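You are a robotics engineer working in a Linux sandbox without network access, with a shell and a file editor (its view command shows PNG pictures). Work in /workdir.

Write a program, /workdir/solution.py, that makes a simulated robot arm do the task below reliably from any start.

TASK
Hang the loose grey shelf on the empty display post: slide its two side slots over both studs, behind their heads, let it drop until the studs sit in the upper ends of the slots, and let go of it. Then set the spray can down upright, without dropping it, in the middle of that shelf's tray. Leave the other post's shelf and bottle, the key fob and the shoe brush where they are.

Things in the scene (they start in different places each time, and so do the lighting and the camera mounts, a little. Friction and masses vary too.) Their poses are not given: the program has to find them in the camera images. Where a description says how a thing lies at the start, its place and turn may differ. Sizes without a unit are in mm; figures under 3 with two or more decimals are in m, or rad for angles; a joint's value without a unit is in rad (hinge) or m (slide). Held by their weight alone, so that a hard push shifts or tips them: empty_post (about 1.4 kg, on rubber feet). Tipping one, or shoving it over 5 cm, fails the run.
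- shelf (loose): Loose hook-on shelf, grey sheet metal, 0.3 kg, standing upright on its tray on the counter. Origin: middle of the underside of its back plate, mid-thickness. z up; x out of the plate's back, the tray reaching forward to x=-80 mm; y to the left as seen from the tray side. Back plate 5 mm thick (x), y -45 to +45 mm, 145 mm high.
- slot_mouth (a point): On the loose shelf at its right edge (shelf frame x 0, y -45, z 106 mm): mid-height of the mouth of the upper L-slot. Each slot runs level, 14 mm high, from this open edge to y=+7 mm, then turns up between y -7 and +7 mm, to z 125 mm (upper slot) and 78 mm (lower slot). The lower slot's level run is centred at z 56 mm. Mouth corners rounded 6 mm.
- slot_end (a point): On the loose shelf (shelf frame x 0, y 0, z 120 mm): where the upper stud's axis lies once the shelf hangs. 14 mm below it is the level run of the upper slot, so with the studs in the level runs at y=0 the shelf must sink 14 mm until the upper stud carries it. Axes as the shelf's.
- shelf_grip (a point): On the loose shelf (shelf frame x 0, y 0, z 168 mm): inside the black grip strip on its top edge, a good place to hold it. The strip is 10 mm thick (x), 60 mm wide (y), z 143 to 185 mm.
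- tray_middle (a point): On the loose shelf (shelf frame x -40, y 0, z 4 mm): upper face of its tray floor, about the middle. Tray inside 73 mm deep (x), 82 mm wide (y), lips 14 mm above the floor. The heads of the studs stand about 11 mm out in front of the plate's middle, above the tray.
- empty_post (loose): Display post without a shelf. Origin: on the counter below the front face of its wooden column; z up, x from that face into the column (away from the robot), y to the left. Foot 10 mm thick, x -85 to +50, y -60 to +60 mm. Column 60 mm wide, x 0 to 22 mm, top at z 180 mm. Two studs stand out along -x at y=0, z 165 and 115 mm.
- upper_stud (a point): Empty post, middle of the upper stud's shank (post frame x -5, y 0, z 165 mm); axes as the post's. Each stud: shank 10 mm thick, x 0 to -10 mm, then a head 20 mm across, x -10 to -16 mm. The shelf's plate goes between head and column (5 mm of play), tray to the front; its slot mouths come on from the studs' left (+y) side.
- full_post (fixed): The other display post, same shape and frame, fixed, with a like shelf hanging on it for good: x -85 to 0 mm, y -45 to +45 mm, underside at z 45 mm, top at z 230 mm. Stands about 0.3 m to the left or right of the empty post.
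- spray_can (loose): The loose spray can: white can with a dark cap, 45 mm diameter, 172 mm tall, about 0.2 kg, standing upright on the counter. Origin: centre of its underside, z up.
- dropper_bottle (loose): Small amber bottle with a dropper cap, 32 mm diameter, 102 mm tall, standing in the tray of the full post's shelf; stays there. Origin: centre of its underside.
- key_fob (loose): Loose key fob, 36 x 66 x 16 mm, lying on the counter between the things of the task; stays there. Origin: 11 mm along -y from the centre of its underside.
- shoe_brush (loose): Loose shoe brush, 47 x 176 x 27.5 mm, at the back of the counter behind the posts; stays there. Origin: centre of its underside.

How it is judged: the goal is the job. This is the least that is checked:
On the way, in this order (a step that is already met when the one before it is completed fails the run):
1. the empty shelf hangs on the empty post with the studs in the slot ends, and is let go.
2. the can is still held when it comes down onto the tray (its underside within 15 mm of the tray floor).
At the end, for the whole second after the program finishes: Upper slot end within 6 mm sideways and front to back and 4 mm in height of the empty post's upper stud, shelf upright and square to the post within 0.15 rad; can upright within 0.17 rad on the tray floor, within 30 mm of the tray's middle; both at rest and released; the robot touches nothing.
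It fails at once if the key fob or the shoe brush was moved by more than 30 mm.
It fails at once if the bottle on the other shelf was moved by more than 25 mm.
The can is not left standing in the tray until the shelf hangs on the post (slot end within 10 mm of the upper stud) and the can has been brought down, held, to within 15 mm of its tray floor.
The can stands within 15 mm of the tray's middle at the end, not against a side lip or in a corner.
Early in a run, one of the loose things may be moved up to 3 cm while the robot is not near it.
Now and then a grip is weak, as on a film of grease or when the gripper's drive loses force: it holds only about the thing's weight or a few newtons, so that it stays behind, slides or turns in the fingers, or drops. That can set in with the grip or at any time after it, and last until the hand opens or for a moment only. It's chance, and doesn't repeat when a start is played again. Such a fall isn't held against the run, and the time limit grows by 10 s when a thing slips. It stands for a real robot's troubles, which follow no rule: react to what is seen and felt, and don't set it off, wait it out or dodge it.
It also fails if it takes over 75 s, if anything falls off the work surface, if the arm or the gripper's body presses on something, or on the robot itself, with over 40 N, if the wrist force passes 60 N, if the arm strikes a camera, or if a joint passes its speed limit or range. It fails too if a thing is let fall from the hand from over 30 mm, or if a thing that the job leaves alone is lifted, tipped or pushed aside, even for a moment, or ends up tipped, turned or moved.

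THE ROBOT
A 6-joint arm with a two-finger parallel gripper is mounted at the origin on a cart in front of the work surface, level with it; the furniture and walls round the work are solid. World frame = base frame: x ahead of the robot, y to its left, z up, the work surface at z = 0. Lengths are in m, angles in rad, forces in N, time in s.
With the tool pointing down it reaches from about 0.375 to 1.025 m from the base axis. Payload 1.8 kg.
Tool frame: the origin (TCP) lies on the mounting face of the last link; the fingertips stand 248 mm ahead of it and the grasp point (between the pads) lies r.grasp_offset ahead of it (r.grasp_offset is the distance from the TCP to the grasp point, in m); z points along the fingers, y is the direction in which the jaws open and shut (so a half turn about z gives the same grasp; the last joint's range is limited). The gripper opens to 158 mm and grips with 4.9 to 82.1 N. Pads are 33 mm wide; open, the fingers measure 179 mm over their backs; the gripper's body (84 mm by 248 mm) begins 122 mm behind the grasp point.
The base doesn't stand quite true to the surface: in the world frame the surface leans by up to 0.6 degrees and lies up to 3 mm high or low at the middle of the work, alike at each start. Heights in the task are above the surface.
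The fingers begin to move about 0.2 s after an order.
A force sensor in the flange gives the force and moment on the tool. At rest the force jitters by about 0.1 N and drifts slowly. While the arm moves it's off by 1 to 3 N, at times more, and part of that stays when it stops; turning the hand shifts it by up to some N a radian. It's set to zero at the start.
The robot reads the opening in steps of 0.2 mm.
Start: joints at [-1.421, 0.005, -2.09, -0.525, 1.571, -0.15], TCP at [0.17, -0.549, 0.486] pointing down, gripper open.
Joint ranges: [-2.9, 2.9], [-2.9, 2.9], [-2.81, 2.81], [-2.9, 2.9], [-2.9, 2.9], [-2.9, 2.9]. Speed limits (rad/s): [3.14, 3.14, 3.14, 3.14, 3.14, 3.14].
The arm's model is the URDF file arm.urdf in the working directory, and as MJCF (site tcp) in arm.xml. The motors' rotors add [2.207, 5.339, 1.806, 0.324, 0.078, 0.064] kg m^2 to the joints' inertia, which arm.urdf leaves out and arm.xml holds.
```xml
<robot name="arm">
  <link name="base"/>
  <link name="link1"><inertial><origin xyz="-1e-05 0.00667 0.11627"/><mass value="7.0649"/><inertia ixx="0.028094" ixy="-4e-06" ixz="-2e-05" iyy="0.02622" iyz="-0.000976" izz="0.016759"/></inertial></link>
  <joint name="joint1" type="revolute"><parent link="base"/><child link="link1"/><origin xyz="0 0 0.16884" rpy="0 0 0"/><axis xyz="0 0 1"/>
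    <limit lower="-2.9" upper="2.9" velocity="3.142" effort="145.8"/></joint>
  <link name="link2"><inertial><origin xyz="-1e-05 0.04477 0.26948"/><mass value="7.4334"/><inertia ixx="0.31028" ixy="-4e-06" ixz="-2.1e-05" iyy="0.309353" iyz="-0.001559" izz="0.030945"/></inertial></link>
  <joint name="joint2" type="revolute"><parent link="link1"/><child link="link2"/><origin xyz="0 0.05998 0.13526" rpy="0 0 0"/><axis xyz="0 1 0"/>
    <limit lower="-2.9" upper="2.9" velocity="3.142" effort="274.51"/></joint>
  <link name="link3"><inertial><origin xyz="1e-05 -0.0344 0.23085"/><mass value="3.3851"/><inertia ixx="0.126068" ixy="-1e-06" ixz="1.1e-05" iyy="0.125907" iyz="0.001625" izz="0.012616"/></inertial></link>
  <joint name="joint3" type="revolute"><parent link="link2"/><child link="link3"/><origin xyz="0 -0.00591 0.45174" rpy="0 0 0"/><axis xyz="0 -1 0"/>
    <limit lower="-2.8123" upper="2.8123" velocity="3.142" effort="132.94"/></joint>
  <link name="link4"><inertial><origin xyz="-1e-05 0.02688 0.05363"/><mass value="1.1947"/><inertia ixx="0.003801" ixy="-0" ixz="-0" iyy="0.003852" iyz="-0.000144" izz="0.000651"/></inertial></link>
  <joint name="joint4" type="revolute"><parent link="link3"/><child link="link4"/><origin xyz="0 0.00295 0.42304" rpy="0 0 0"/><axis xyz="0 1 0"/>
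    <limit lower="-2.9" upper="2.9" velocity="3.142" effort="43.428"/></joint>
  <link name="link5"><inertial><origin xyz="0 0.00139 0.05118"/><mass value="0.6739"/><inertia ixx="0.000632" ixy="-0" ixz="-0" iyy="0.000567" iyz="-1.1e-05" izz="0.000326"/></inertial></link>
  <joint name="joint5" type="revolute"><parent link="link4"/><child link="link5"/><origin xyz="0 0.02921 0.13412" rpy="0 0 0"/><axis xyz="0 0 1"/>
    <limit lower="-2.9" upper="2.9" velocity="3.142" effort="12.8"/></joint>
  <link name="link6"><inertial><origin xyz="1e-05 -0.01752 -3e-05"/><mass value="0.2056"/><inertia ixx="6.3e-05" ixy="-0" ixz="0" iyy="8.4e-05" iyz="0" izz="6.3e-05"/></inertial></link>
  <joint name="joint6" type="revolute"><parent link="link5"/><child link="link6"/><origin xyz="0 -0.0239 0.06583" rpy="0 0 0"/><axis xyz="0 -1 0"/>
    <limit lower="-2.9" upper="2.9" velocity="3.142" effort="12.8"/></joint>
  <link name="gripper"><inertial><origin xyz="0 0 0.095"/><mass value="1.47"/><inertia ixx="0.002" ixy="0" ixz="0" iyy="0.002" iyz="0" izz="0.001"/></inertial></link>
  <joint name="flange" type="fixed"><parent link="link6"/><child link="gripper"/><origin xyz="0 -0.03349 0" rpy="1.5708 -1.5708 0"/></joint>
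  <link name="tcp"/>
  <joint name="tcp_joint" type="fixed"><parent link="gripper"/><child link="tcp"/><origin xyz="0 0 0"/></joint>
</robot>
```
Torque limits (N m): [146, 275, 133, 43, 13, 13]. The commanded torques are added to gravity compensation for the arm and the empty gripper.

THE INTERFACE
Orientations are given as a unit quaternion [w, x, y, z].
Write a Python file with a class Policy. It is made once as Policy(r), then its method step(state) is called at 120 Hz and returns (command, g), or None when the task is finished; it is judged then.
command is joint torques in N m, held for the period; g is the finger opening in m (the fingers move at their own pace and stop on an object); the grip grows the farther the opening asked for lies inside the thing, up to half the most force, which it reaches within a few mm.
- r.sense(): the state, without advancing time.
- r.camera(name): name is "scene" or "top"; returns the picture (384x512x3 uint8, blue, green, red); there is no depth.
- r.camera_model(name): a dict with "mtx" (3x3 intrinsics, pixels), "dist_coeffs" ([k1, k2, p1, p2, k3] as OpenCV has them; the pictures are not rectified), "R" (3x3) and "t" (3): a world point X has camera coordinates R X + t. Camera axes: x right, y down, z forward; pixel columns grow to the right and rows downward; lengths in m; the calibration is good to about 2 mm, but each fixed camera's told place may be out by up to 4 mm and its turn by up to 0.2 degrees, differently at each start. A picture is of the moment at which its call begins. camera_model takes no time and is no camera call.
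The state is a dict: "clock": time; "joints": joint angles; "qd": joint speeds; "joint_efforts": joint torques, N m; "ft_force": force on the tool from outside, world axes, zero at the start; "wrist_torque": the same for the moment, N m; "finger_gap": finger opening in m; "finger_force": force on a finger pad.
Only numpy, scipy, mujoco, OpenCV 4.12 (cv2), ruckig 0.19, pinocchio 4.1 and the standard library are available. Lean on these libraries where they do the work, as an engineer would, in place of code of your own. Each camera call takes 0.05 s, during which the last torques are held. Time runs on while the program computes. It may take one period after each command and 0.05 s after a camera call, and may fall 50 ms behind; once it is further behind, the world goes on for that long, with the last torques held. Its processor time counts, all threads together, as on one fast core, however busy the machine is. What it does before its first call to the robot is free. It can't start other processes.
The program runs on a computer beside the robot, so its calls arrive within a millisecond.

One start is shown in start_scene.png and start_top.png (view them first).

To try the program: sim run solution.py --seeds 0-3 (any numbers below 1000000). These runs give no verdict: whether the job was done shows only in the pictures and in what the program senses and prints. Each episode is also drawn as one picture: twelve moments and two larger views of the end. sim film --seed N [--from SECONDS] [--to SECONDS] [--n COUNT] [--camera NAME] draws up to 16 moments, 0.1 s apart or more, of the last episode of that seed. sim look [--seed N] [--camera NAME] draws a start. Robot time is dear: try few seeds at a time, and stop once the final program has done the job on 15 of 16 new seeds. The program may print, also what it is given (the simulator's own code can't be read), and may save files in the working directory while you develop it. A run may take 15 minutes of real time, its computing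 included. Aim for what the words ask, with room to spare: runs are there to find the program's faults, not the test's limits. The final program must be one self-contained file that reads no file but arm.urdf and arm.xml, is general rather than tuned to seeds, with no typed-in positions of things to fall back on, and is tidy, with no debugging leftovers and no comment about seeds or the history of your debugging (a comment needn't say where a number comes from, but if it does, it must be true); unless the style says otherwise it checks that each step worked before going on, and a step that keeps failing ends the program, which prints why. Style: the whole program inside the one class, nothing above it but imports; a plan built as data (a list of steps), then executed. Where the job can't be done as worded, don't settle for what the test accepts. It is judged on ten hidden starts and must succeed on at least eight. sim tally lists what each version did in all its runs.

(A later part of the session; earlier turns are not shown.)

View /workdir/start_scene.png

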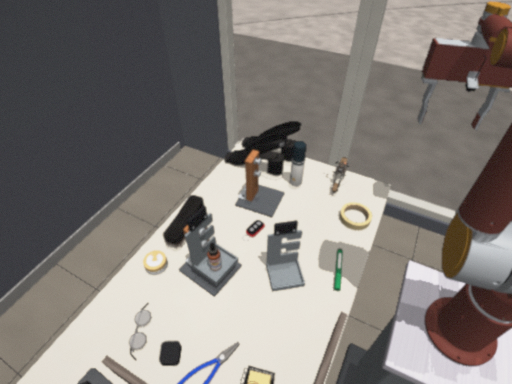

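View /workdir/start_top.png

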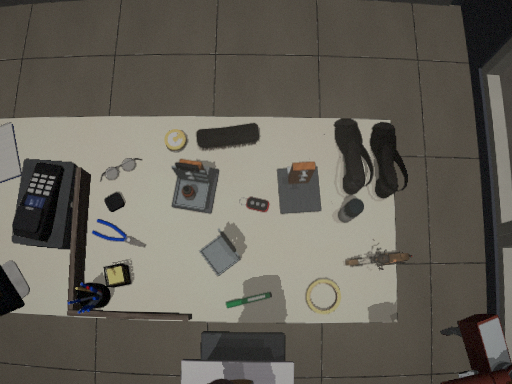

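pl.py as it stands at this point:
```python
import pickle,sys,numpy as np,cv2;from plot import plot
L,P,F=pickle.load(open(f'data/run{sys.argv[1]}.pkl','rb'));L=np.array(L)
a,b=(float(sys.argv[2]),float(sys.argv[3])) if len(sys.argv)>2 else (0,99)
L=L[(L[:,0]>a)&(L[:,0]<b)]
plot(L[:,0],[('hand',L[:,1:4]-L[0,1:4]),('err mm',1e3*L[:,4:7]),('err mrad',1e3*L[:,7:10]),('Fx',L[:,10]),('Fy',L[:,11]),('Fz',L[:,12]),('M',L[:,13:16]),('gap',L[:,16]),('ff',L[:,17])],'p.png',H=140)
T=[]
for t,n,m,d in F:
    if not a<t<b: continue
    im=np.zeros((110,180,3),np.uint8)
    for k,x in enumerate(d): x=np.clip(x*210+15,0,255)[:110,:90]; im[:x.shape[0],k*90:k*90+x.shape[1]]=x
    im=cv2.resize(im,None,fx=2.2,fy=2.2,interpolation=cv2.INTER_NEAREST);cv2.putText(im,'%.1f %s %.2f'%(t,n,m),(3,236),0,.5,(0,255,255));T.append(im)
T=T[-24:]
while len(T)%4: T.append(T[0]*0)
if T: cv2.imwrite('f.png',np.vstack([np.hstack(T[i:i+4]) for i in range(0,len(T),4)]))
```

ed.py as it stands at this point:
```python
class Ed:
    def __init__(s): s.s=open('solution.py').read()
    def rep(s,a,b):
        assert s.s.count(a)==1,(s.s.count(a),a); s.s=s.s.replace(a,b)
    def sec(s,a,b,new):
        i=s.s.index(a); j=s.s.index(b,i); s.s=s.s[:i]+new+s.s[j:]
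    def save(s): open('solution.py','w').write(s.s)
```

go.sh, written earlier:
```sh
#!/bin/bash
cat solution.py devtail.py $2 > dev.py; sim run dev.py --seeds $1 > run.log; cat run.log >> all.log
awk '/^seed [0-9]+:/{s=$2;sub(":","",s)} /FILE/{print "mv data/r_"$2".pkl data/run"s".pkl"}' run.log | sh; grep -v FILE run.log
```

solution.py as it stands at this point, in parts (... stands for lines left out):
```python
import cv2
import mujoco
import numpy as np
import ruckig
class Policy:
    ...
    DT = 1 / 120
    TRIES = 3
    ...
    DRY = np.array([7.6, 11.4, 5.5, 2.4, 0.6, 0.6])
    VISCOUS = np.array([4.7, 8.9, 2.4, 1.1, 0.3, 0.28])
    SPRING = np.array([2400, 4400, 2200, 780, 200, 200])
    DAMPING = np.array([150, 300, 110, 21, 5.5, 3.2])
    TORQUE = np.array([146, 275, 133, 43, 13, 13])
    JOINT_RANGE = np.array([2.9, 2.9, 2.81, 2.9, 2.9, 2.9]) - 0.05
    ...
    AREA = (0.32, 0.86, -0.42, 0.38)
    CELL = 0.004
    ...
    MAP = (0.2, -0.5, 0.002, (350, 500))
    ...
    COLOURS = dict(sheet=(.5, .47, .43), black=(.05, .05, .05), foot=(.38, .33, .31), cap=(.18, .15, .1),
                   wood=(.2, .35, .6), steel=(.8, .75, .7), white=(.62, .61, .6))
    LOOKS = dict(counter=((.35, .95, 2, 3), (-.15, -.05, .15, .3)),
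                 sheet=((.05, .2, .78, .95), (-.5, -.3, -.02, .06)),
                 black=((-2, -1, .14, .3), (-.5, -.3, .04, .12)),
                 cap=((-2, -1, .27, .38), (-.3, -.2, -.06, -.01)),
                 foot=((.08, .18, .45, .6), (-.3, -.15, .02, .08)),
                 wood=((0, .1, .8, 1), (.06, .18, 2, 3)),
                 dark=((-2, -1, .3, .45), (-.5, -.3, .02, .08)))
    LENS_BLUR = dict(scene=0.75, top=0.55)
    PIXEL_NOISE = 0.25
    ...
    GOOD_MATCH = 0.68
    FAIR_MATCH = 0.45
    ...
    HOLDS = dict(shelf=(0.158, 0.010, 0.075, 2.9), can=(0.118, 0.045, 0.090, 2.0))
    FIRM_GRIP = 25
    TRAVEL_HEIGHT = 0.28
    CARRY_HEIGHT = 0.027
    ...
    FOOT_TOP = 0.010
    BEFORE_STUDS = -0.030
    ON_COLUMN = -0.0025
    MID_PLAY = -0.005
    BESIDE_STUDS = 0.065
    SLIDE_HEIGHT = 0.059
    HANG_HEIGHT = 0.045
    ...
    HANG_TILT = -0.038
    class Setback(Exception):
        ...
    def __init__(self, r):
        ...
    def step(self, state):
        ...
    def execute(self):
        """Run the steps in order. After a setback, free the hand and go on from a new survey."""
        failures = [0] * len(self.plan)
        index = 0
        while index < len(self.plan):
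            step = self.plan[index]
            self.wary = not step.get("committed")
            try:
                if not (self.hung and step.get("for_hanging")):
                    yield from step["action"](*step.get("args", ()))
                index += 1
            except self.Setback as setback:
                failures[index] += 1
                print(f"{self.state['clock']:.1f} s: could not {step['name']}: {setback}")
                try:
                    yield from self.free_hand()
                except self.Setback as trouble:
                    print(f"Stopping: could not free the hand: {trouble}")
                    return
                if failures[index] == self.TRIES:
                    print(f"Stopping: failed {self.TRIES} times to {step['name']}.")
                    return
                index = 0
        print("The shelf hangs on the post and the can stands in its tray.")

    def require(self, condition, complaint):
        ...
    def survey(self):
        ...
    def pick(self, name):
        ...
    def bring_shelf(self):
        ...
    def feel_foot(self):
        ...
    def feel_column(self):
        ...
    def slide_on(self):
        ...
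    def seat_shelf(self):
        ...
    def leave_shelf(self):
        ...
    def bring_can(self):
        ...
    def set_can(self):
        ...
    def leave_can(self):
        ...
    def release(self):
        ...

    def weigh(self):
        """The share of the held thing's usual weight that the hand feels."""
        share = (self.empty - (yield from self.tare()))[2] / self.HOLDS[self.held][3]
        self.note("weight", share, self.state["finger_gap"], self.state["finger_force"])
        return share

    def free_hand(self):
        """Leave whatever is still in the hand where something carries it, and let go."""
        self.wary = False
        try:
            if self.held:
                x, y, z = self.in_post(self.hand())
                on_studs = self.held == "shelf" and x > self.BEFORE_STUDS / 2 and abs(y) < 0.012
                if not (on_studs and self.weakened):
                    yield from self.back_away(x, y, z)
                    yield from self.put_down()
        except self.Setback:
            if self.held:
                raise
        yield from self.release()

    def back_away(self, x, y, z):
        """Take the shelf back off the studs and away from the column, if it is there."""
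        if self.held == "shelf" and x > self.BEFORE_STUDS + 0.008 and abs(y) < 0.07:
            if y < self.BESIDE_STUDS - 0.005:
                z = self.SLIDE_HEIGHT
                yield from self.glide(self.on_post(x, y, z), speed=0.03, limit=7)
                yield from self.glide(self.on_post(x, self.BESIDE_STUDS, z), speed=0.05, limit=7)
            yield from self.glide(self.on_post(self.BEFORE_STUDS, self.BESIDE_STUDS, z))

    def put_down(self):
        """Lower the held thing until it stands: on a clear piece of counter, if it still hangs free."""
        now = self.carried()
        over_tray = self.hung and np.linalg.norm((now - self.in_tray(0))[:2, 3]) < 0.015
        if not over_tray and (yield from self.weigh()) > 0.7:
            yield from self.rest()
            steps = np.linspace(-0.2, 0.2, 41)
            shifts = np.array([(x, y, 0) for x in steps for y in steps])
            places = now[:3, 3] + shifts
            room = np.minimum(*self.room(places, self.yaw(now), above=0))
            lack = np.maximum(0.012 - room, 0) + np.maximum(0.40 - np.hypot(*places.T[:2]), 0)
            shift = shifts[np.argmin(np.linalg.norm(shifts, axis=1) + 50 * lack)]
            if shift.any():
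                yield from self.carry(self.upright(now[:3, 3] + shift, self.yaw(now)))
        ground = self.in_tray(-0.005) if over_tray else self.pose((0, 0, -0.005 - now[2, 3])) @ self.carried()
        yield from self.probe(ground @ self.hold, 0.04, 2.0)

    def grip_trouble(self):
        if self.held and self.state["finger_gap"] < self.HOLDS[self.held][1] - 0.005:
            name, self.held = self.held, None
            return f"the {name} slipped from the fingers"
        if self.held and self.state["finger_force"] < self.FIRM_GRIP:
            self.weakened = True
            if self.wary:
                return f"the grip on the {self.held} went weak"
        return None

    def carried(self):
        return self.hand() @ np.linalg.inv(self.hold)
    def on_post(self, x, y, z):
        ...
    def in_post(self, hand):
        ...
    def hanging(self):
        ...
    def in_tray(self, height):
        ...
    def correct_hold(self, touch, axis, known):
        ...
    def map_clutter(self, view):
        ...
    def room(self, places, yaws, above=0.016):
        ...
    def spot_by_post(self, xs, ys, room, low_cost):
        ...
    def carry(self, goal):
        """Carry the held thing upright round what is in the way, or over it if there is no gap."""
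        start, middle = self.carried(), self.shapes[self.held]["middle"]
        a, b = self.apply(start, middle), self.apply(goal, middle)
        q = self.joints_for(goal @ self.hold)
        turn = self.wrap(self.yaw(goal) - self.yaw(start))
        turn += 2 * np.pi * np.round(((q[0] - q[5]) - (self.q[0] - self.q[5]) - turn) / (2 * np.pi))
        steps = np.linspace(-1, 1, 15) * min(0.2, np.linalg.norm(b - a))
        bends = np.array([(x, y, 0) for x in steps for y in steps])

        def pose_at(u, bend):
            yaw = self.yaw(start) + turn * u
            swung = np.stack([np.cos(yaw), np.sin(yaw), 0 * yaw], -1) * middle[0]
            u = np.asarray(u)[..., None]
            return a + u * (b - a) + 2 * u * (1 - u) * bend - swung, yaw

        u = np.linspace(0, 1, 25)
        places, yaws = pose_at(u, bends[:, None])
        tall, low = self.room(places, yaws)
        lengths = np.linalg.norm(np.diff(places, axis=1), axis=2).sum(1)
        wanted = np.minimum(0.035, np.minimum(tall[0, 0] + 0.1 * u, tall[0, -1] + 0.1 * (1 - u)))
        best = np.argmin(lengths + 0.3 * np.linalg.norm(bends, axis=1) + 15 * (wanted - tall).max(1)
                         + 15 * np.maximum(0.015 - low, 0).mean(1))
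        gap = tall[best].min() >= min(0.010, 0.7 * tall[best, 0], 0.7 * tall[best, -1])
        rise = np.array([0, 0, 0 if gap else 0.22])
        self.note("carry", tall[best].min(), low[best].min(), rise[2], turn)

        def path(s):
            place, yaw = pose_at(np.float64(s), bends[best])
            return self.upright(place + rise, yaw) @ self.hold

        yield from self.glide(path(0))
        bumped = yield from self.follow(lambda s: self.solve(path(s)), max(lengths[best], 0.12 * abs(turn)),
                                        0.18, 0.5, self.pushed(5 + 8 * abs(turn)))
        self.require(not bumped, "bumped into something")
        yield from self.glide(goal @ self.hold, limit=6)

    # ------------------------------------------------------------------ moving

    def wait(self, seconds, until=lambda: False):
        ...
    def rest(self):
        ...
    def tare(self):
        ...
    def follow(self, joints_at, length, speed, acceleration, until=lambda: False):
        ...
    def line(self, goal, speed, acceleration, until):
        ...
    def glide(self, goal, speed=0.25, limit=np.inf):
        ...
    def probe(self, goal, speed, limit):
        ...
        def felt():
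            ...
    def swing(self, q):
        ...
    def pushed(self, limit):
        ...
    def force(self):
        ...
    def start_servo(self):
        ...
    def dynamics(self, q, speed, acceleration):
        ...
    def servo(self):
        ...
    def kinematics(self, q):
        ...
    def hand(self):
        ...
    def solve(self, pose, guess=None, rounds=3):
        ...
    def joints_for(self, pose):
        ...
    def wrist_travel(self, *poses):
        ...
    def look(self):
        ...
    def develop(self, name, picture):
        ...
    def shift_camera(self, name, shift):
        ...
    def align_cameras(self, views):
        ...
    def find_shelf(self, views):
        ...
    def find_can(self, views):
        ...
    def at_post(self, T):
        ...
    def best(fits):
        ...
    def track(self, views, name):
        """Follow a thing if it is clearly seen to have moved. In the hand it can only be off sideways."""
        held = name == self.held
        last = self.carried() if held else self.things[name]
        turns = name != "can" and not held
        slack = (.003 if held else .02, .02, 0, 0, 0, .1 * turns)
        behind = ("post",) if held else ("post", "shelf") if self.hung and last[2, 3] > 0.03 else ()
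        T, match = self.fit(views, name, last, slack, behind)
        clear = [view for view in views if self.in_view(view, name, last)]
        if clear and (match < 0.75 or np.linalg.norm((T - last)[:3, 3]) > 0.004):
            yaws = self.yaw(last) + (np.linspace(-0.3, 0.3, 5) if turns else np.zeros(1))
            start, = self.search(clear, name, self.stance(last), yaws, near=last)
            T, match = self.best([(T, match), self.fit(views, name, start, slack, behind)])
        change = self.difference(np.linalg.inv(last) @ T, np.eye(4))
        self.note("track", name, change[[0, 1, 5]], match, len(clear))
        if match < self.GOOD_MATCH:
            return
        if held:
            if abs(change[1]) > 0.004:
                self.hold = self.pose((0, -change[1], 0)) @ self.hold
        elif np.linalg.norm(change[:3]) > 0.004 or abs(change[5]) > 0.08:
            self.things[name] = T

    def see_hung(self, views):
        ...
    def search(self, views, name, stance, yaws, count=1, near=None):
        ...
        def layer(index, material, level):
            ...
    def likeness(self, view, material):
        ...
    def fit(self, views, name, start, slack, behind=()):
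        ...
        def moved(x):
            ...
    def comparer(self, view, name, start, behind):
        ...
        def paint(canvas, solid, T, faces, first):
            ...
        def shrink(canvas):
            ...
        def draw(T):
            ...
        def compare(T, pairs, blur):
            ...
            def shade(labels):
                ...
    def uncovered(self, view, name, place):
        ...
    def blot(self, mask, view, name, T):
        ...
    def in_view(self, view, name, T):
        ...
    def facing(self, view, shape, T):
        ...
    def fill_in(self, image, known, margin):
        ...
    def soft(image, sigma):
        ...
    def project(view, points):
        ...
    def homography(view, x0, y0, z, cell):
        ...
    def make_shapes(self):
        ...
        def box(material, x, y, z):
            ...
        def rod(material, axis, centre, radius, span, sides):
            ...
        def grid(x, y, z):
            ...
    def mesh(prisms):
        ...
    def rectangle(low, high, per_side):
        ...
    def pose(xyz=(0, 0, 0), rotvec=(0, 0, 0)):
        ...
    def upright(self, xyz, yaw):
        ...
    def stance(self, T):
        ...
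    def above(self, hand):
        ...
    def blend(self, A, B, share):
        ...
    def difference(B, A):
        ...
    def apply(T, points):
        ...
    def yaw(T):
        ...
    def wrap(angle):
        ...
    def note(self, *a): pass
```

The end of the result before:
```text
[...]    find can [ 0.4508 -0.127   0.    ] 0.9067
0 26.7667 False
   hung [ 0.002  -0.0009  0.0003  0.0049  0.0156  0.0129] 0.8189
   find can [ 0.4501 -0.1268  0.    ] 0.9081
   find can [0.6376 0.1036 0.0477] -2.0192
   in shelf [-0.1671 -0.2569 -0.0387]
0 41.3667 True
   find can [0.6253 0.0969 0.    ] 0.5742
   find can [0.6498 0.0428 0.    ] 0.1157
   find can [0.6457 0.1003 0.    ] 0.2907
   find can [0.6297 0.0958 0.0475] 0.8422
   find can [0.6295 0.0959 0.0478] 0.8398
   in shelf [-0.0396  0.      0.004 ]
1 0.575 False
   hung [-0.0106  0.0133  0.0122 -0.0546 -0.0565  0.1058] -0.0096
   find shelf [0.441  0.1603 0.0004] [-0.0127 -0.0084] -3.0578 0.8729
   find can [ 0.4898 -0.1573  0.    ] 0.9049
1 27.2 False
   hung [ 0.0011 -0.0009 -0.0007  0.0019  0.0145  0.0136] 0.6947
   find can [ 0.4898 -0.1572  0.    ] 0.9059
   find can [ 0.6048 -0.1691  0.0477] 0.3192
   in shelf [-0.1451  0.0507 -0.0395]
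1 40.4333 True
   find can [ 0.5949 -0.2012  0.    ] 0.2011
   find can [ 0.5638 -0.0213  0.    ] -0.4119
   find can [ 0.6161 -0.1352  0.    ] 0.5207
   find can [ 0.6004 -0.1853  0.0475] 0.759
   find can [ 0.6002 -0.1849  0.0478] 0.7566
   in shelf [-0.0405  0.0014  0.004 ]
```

```bash
cd /workdir; cat > brief.sh <<'E'
grep -v -E "FILE|align|drawn" run.log | awk '!($2=="track" && $0 !~ /0\.0(0[4-9]|[1-9])[0-9]* +-?[0-9]|\[ ?-?0\.0(0[4-9]|[1-9])/) && $2!="find" && !($2=="hung" && $1<2)'
E
time ./go.sh 2-7 >/dev/null; bash brief.sh
```

```text
seed 2: ran (43.38 s, 1.89 s of it while the program computed)
  peaks (forces smoothed over 0.04 s; joint_speed as a share of its limit): {'wrist_N': 3.09, 'joint_speed': 0.67}
  printed:
    6.65 weight 1.0564 0.0098 41.0199
    6.76 track post [0.0042 0.0285 0.    ] 0.8989 1.0
    6.76 spot [-0.07   -0.0471  0.027 ] 0.0428 0.0604
    6.76 carry 0.0428 0.0467 0.0 -0.2835
    8.82 spot [-0.05  -0.03   0.027] 0.018 0.0768
    8.82 carry 0.018 0.054 0.0 0.0018
    11.47 touch 2.0 0.0018
    12.18 carry 0.0156 0.072 0.0 -0.0
    16.55 touch 0.0 -0.0003
    20.96 touch 1.0 0.0011
    22.88 seat 0.0003
    26.32 hung [ 0.0018 -0.0013  0.0018  0.016   0.0136  0.019 ] 0.8184
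    32.02 weight 1.1089 0.044 40.567
    32.12 spot [-0.06   -0.1052  0.027 ] 0.0364 0.0244
    32.12 carry 0.0364 0.0112 0.0 -0.0002
    38.09 can touch 0.0037
    41.70 can final [-0.0406  0.0007  0.004 ]
    The shelf hangs on the post and the can stands in its tray.
seed 3: ran (41.98 s, 1.58 s of it while the program computed)
  peaks (forces smoothed over 0.04 s; joint_speed as a share of its limit): {'wrist_N': 3.62, 'joint_speed': 0.67}
  printed:
    4.56 track shelf [-0.0033  0.0207 -0.0034] 0.7766 1.0
    7.21 weight 1.1745 0.0098 40.9952
    7.32 spot [-0.08    0.0405  0.027 ] 0.0484 0.014
    7.32 carry 0.0484 0.01 0.0 -1.1427
    9.86 spot [-0.0472  0.04    0.027 ] 0.0184 0.014
    9.86 carry 0.0184 0.014 0.0 0.0039
    12.62 touch 2.0 0.0011
    13.32 carry 0.0152 0.0 0.0 -0.0002
    17.02 touch 0.0 -0.0013
    21.40 touch 1.0 0.0013
    23.38 seat -0.0
    26.48 hung [ 0.0024 -0.     -0.0009 -0.0018  0.012   0.013 ] 0.8228
    32.02 weight 1.3093 0.0439 41.0404
    32.12 spot [-0.0844 -0.0929  0.027 ] 0.026 0.0744
    32.12 carry 0.026 0.0744 0.0 -0.0002
    37.08 can touch 0.0013
    40.29 can final [-0.0398 -0.0014  0.004 ]
    The shelf hangs on the post and the can stands in its tray.
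seed 4: ran (56.88 s, 3.02 s of it while the program computed)
  peaks (forces smoothed over 0.04 s; joint_speed as a share of its limit): {'wrist_N': 5.89, 'joint_speed': 0.67}
  printed:
    4.90 track shelf [ 0.0116 -0.0143 -0.0085] 0.7073 1.0
    6.7 s: could not pick up the shelf: the grip on the shelf went weak
    6.95 weight 0.1814 0.01 15.297
    11.08 hung [ 0.0058 -0.006  -0.0228  0.024  -0.1433  0.1321] -0.6227
    17.53 weight 1.1255 0.0098 40.8511
    17.64 spot [-0.08   -0.0033  0.027 ] 0.0456 0.082
    17.64 carry 0.0456 0.0731 0.0 -3.2145
    21.18 spot [-0.05  -0.035  0.027] 0.0188 0.0508
    21.18 carry 0.0188 0.0448 0.0 0.0072
    24.22 touch 2.0 0.0022
    24.92 carry 0.0156 0.0492 0.0 -0.0001
    29.58 touch 0.0 0.002
    33.98 touch 1.0 0.001
    35.92 seat 0.0001
    39.37 hung [ 0.0026 -0.0015 -0.0012  0.0073  0.0237  0.0176] 0.7799
    45.12 weight 1.1468 0.0439 41.0386
    45.23 spot [-0.0844 -0.0929  0.027 ] 0.0248 0.016
    45.23 carry 0.0248 0.0124 0.0 -0.0004
    51.57 can touch 0.0027
    55.18 can final [-0.0387 -0.0006  0.004 ]
    The shelf hangs on the post and the can stands in its tray.
seed 5: ran (40.79 s, 1.56 s of it while the program computed)
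  peaks (forces smoothed over 0.04 s; joint_speed as a share of its limit): {'wrist_N': 3.1, 'joint_speed': 0.56}
  printed:
    6.45 weight 1.0802 0.0098 41.0226
    6.56 track post [ 0.02   -0.0111  0.0007] 0.9244 1.0
    6.56 spot [-0.07   0.139  0.027] 0.0444 0.008
    6.56 carry 0.0436 0.0 0.0 -0.2349
    8.38 spot [-0.0417  0.045   0.027 ] 0.0188 0.012
    8.38 carry 0.0188 0.0 0.0 0.0014
    11.43 touch 2.0 0.0005
    12.14 carry 0.0156 0.0 0.0 -0.0003
    15.87 touch 0.0 -0.0009
    20.37 touch 1.0 -0.0003
    22.33 seat -0.0
    25.39 hung [ 0.0019 -0.0012 -0.0005  0.0129  0.0091  0.0075] 0.8021
    30.96 weight 1.3608 0.0439 41.0486
    31.07 spot [-0.1333  0.031   0.027 ] 0.026 0.0503
    31.07 carry 0.026 0.0503 0.0 -0.0004
    35.94 can touch 0.001
    39.12 can final [-0.0396  0.0008  0.004 ]
    The shelf hangs on the post and the can stands in its tray.
seed 6: ran (43.63 s, 1.66 s of it while the program computed)
  peaks (forces smoothed over 0.04 s; joint_speed as a share of its limit): {'wrist_N': 3.15, 'joint_speed': 0.47}
  printed:
    6.41 weight 1.0889 0.0098 41.0025
    6.52 spot [-0.07   -0.0471  0.027 ] 0.0415 0.0544
    6.52 carry 0.0415 0.0244 0.0 3.1335
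    9.74 track shelf [0.0015 0.0108 0.    ] 0.8351 1.0
    9.74 spot [-0.05  -0.025  0.027] 0.018 0.0764
    9.74 carry 0.018 0.0616 0.0 -0.0072
    12.40 touch 2.0 0.0023
    13.11 carry 0.0156 0.0764 0.0 -0.0002
    17.14 touch 0.0 -0.0024
    21.54 touch 1.0 0.0011
    23.49 seat 0.0
    26.92 hung [ 0.0029 -0.     -0.0019  0.0055  0.0271  0.0089] 0.627
    32.54 weight 1.1831 0.0439 41.0439
    32.65 spot [-0.06   -0.0929  0.027 ] 0.026 0.0364
    32.65 carry 0.026 0.01 0.0 0.0
    38.41 can touch 0.0032
    42.01 can final [-0.0406  0.0007  0.004 ]
    The shelf hangs on the post and the can stands in its tray.
seed 7: ran (41.41 s, 1.77 s of it while the program computed)
  peaks (forces smoothed over 0.04 s; joint_speed as a share of its limit): {'wrist_N': 3.18, 'joint_speed': 0.67}
  printed:
    6.64 weight 1.1307 0.0098 41.0133
    6.75 track can [0.0218 0.0066 0.    ] 0.9167 2.0
    6.75 spot [-0.07    0.0514  0.027 ] 0.0436 0.0116
    6.75 carry 0.0436 0.0 0.0 -0.6541
    8.72 track post [-0.0048  0.0017 -0.0689] 0.8995 1.0
    8.72 track can [0.0002 0.0057 0.    ] 0.9267 1.0
    8.72 spot [-0.0472  0.035   0.027 ] 0.0184 0.0188
    8.72 carry 0.0184 0.0116 0.0 -0.0655
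    11.47 touch 2.0 0.0013
    12.18 carry 0.0156 0.0 0.0 0.0005
    16.68 touch 0.0 0.0047
    21.04 touch 1.0 0.0015
    23.02 seat -0.0001
    26.10 hung [ 0.0045 -0.0039 -0.0024 -0.0002 -0.0086  0.0763] 0.7336
    31.65 weight 1.1508 0.0442 40.2662
    31.76 spot [-0.1333 -0.0433  0.027 ] 0.0288 0.1178
    31.76 carry 0.0288 0.0743 0.0 -0.0004
    36.53 can touch 0.0008
    39.75 can final [-0.0398 -0.0008  0.004 ]
    The shelf hangs on the post and the can stands in its tray.
6 run

real	2m27.136s
user	0m0.039s
sys	0m0.040s
```

```bash
cd /workdir; python - <<'E'
import pickle,numpy as np
from scipy.ndimage import uniform_filter1d as U
np.set_printoptions(precision=2,suppress=True)
for s in range(8):
    L=np.array(pickle.load(open(f'data/run{s}.pkl','rb'))[0]); t=L[:,0]; v=np.gradient(L[:,1:4],t,axis=0)
    mv=(np.hypot(v[:,0],v[:,1])>.03)&(L[:,17]>35); e=np.flatnonzero(np.diff(mv.astype(int))); o=[]
    for a,b in zip(e[::2],e[1::2]):
        if b-a>50: o.append('%s %.0fs %.2f/%.2f'%('S' if L[a,16]<.02 else 'C',t[a],(U(L[:,12],10)[a:b]-L[a-40:a-20,12].mean()).max(),np.linalg.norm(U(L[:,10:13],5,axis=0)[a:b]-L[a-40:a-20,10:13].mean(0),axis=1).max()))
    print(s,o, 'min ff',L[L[:,17]>30,17][50:].min())
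E
python pl.py 4 4 10
```

View /workdir/p.png

```text
0 ['S 8s 0.77/2.36', 'S 13s 0.88/2.79', 'S 18s 0.37/1.11', 'C 33s 0.56/1.85', 'C 35s 0.38/1.71'] min ff 40.13992443680763
1 ['S 8s 0.83/8.10', 'S 11s 0.82/2.75', 'S 19s 0.30/1.04', 'C 34s -0.12/1.32'] min ff 39.888375940936385
2 ['S 7s 1.26/1.54', 'S 12s 0.81/2.01', 'S 18s 0.55/1.46', 'C 32s 1.04/1.86', 'C 35s 0.43/1.26'] min ff 40.54854688234627
3 ['S 8s 0.90/2.05', 'S 19s 0.44/1.45', 'C 33s 0.76/1.96', 'C 34s 0.19/1.50'] min ff 40.210667476058006
4 ['S 19s 0.98/6.12', 'S 22s 0.45/2.47', 'S 25s 0.82/1.94', 'S 31s 0.70/1.08', 'C 46s 0.80/2.34', 'C 49s 0.36/1.24'] min ff 40.20997624844313
5 ['S 7s 0.59/2.20', 'S 9s 0.49/2.40', 'S 18s 0.62/1.02', 'C 31s 0.80/1.64', 'C 33s 0.40/1.75'] min ff 41.014734506607056
6 ['S 7s 0.93/6.36', 'S 13s 1.04/2.13', 'S 19s 0.43/1.19', 'C 33s 0.67/1.61', 'C 36s 0.38/2.03'] min ff 40.984548926353455
7 ['S 8s 0.97/3.28', 'S 13s 0.96/2.33', 'S 18s 0.40/2.11', 'C 32s 0.35/1.98', 'C 34s 0.38/2.18'] min ff 33.189793825149536
```

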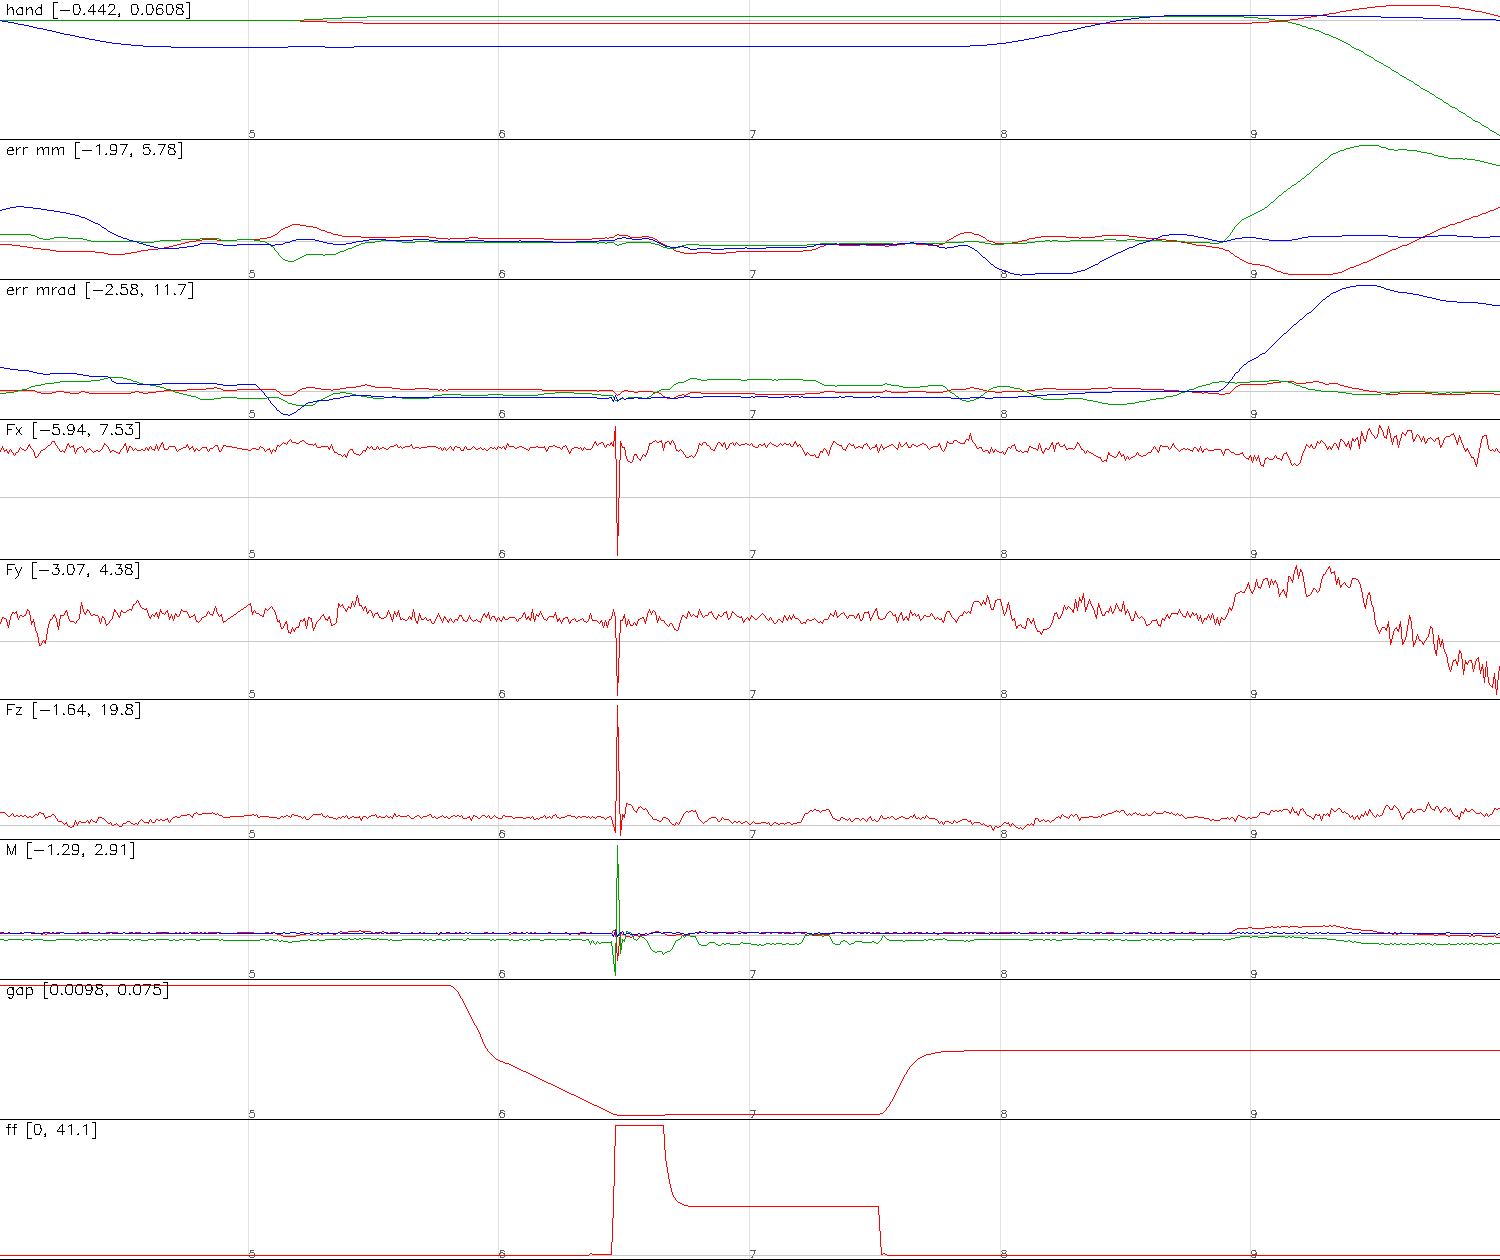

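```bash
cd /workdir; python - <<'E'
from ed import Ed
e=Ed()
e.sec("    def free_hand(self):","    def grip_trouble(",'''    def free_hand(self):
        """Leave whatever is still in the hand where something carries it, and let go."""
        self.wary = False
        for action in (self.back_away, self.seek_clear_counter, self.lower):
            try:
                if self.held:
                    yield from action()
            except self.Setback as setback:
                self.report(f"while freeing the hand, {setback}")
        yield from self.release()

    def back_away(self):
        """Take the shelf off the studs and away from the column, unless it is nearly hung and barely held."""
        x, y, z = self.in_post(self.hand())
        if self.held != "shelf" or x < self.BEFORE_STUDS + 0.008 or abs(y) > 0.07:
            return
        if y < self.BESIDE_STUDS - 0.005:
            if self.weakened and y < 0.012:
                return
            z = self.SLIDE_HEIGHT
            yield from self.glide(self.on_post(x, y, z), speed=0.03, limit=7)
            yield from self.glide(self.on_post(x, self.BESIDE_STUDS, z), speed=0.05, limit=7)
        yield from self.glide(self.on_post(self.BEFORE_STUDS, self.BESIDE_STUDS, z))

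    def seek_clear_counter(self):
        """Carry the held thing over the nearest clear piece of counter, if it still hangs free."""
        now = self.carried()
        over_tray = self.hung and np.linalg.norm((now - self.in_tray(0))[:2, 3]) < 0.015
        at_column = self.held == "shelf" and np.linalg.norm(self.in_post(self.hand())[:2] / (0.02, 0.07)) < 1
        if over_tray or at_column or (yield from self.weigh()) < 0.7:
            return
        yield from self.rest()
        steps = np.linspace(-0.2, 0.2, 41)
        places = now[:3, 3] + [(x, y, 0) for x in steps for y in steps]
        room = np.minimum(*self.room(places, self.yaw(now), above=0))
        lack = np.maximum(0.012 - room, 0) + np.maximum(0.40 - np.hypot(*places.T[:2]), 0)
        place = places[np.argmin(np.linalg.norm(places - now[:3, 3], axis=1) + 50 * lack)]
        yield from self.carry(self.upright(place, self.yaw(now)))

    def lower(self):
        """Lower the held thing until it stands on something."""
        now = self.carried()
        in_tray = self.hung and np.linalg.norm((now - self.in_tray(0))[:2, 3]) < 0.06
        on_studs = self.held == "shelf" and np.linalg.norm(self.in_post(self.hand())[:2] / (0.02, 0.05)) < 1
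        floor = self.HANG_HEIGHT - 0.003 if in_tray or on_studs else -0.005
        yield from self.probe(self.pose((0, 0, min(floor - now[2, 3], -0.001))) @ self.hand(), 0.04, 2.0)

''')
e.rep('''                print(f"{self.state['clock']:.1f} s: could not {step['name']}: {setback}")
''','''                self.report(f"could not {step['name']}: {setback}")
''')
e.rep('''print(f"Stopping: could not free the hand: {trouble}")''','''self.report(f"stopping, as the hand could not be freed: {trouble}")''')
e.rep('''print(f"Stopping: failed {self.TRIES} times to {step['name']}.")''','''self.report(f"stopping after {self.TRIES} failed tries to {step['name']}")''')
e.rep('''        print("The shelf hangs on the post and the can stands in its tray.")
''','''        self.report("the shelf hangs on the post and the can stands in its tray")

    def report(self, message):
        print(f"{self.state['clock']:.1f} s: {message}")
''')
e.sec("        bumped = yield from self.follow(lambda s: self.solve(path(s))","        yield from self.glide(goal @ self.hold, limit=6)",'''        pushed, loaded = self.pushed(5 + 8 * abs(turn)), self.forces[:, 2].mean()

        def upset():
            return pushed() or self.forces[-12:, 2].mean() > loaded + 1.7

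        length = max(lengths[best], 0.12 * abs(turn))
        stopped = yield from self.follow(lambda s: self.solve(path(s)), length, 0.18, 0.5, upset)
        self.require(not stopped, f"the {self.held} touched something on the way")
''')
e.rep('''        yield from self.glide(path(0))
''','''        yield from self.glide(path(0))
        yield from self.wait(0.2 if rise.any() else 0)
''')
e.rep('''        turns = name != "can" and not held
''','''        clear = [view for view in views if self.in_view(view, name, last)]
        # The oblique camera alone can mistake the arm's shadow for a turn of the post.
        turns = not held and (name == "shelf" or name == "post" and any(view["name"] == "top" for view in clear))
''')
e.rep('''        clear = [view for view in views if self.in_view(view, name, last)]
        if clear and''','''        if clear and''')
e.rep("elif np.linalg.norm(change[:3]) > 0.004 or abs(change[5]) > 0.08:",'elif np.linalg.norm(change[:3]) > (0.004 if name == "shelf" else 0.007) or abs(change[5]) > 0.08:')
e.save()
E
cat > inj.py <<'E'

Dev = Policy
class Policy(Dev):
    """Fault injection: (action name, delay, seconds the fingers are eased open, hide it from finger_force)."""
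    FAULTS = @F@
    def __init__(s, r):
        super().__init__(r); s.fault=None; s.todo=list(s.FAULTS)
        for st in s.plan:
            def wrap(f):
                def g(*a):
                    if s.todo and s.todo[0][0]==f.__name__:
                        n,d,T,h=s.todo.pop(0); s.fault=(s.state['clock']+d,T,h); print('INJECT at',s.fault)
                    yield from f(*a)
                return g
            st['action']=wrap(st['action'])
    def step(s, st):
        on=False
        if s.fault and st['clock']>s.fault[0]:
            if not s.held: s.fault=None
            else:
                on=st['clock']<s.fault[0]+s.fault[1]
                if s.fault[2]=='hide': st=dict(st,finger_force=41.)
                if s.fault[2]=='fake': st=dict(st,finger_force=12.); on=False
        out=super().step(st)
        if out and on and s.held: return out[0], s.HOLDS[s.held][1]+.0012
        return out
E
inj(){ sed "s/@F@/$2/" inj.py > injt.py; ./go.sh $1 injt.py >/dev/null; bash brief.sh | grep -v -E " spot| carry"; }
inj 8 "[('bring_shelf',1.0,99,'hide'),('bring_can',0.8,99,'')]"; inj 9 "[('feel_column',3.0,99,''),('set_can',0.3,99,'')]"
```

```text
seed 8: ran (68.53 s, 2.57 s of it while the program computed)
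  peaks (forces smoothed over 0.04 s; joint_speed as a share of its limit): {'wrist_N': 3.83, 'joint_speed': 0.67}
  printed:
    3.61 track shelf [-0.0049 -0.0139  0.0115] 0.871 2.0
    7.58 weight 1.1117 0.0098 41.0263
    INJECT at (8.583300000000001, 99, 'hide')
    9.1 s: could not bring the shelf to the post: the shelf touched something on the way
    9.28 weight 0.0776 0.0112 41.0
    14.53 hung [ 0.0081 -0.0001 -0.0361  0.0413 -0.1087  0.1008] -0.4275
    20.69 weight 1.2165 0.0098 41.0387
    25.43 touch 2.0 0.0014
    29.96 touch 0.0 -0.0019
    34.57 touch 1.0 -0.0014
    36.52 seat -0.0001
    40.02 hung [ 0.0026 -0.0004 -0.0028 -0.0062  0.0078  0.009 ] 0.8341
    45.82 weight 1.4281 0.0439 41.0503
    INJECT at (46.616699999999994, 99, '')
    47.0 s: could not bring the can to the shelf: the grip on the can went weak
    47.22 weight 0.0964 0.0463 0.0
    57.48 weight 1.3866 0.0439 41.0444
    63.21 can touch 0.0024
    66.88 can final [-0.0403  0.0009  0.004 ]
    66.9 s: the shelf hangs on the post and the can stands in its tray
1 run
seed 9: ran (73.66 s, 4.1 s of it while the program computed)
  peaks (forces smoothed over 0.04 s; joint_speed as a share of its limit): {'wrist_N': 44.9, 'joint_speed': 0.48}
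  printed:
    3.04 track shelf [ 0.0096 -0.0217  0.0069] 0.7875 1.0
    7.03 weight 0.9973 0.0098 40.9245
    10.34 track shelf [0.0009 0.0068 0.    ] 0.8295 1.0
    13.82 touch 2.0 0.0009
    INJECT at (17.4167, 99, '')
    17.7 s: could not feel for the column: the grip on the shelf went weak
    18.53 weight 0.0507 0.0112 0.2975
    23.36 hung [-0.0041  0.0062 -0.018   0.0584 -0.0761  0.1916] -0.1175
    26.09 track shelf [ 0.0041 -0.0066  0.043 ] 0.6354 1.0
    27.48 track shelf [ 0.007  -0.01    0.0439] 0.6657 1.0
    29.44 weight 0.9698 0.0098 40.9743
    29.55 track shelf [ 0.0038 -0.004   0.    ] 0.3556 1.0
    31.73 track can [0.0005 0.0043 0.    ] 0.9138 1.0
    31.73 track shelf [ 0.0045 -0.0105  0.    ] 0.8063 1.0
    35.12 touch 2.0 -0.0084
    35.1 s: could not feel for the post's foot: the shelf does not sit in the fingers as it should
    35.33 weight 0.0886 0.0098 38.2913
    39.03 hung [-0.0117  0.0052 -0.0014  0.0609 -0.0504  0.0538] -0.1606
    42.5 s: could not pick up the shelf: bumped into something
    45.83 hung [-0.0027  0.0067 -0.0049  0.073  -0.1397  0.1133] -0.0355
    47.96 track shelf [ 0.0057 -0.0011 -0.0056] 0.8283 1.0
    49.5 s: could not pick up the shelf: bumped into something
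    52.71 hung [-0.0096  0.0068  0.      0.0727 -0.0067  0.0891] -0.1483
    58.48 weight 1.1823 0.0098 41.0462
    58.58 track shelf [ 0.0053 -0.0055  0.    ] 0.7239 1.0
    60.08 track can [0.0005 0.0043 0.    ] 0.915 1.0
    60.08 track shelf [0.0048 0.     0.    ] 0.806 1.0
    63.59 touch 2.0 -0.0102
    63.6 s: could not feel for the post's foot: the shelf does not sit in the fingers as it should
    63.81 weight 0.4023 0.0098 41.0435
    67.47 hung [-0.0073  0.0075 -0.0008  0.062  -0.0454  0.1338] -0.2317
    70.9 s: could not pick up the shelf: bumped into something
    72.4 s: stopping after 3 failed tries to pick up the shelf
1 run
```

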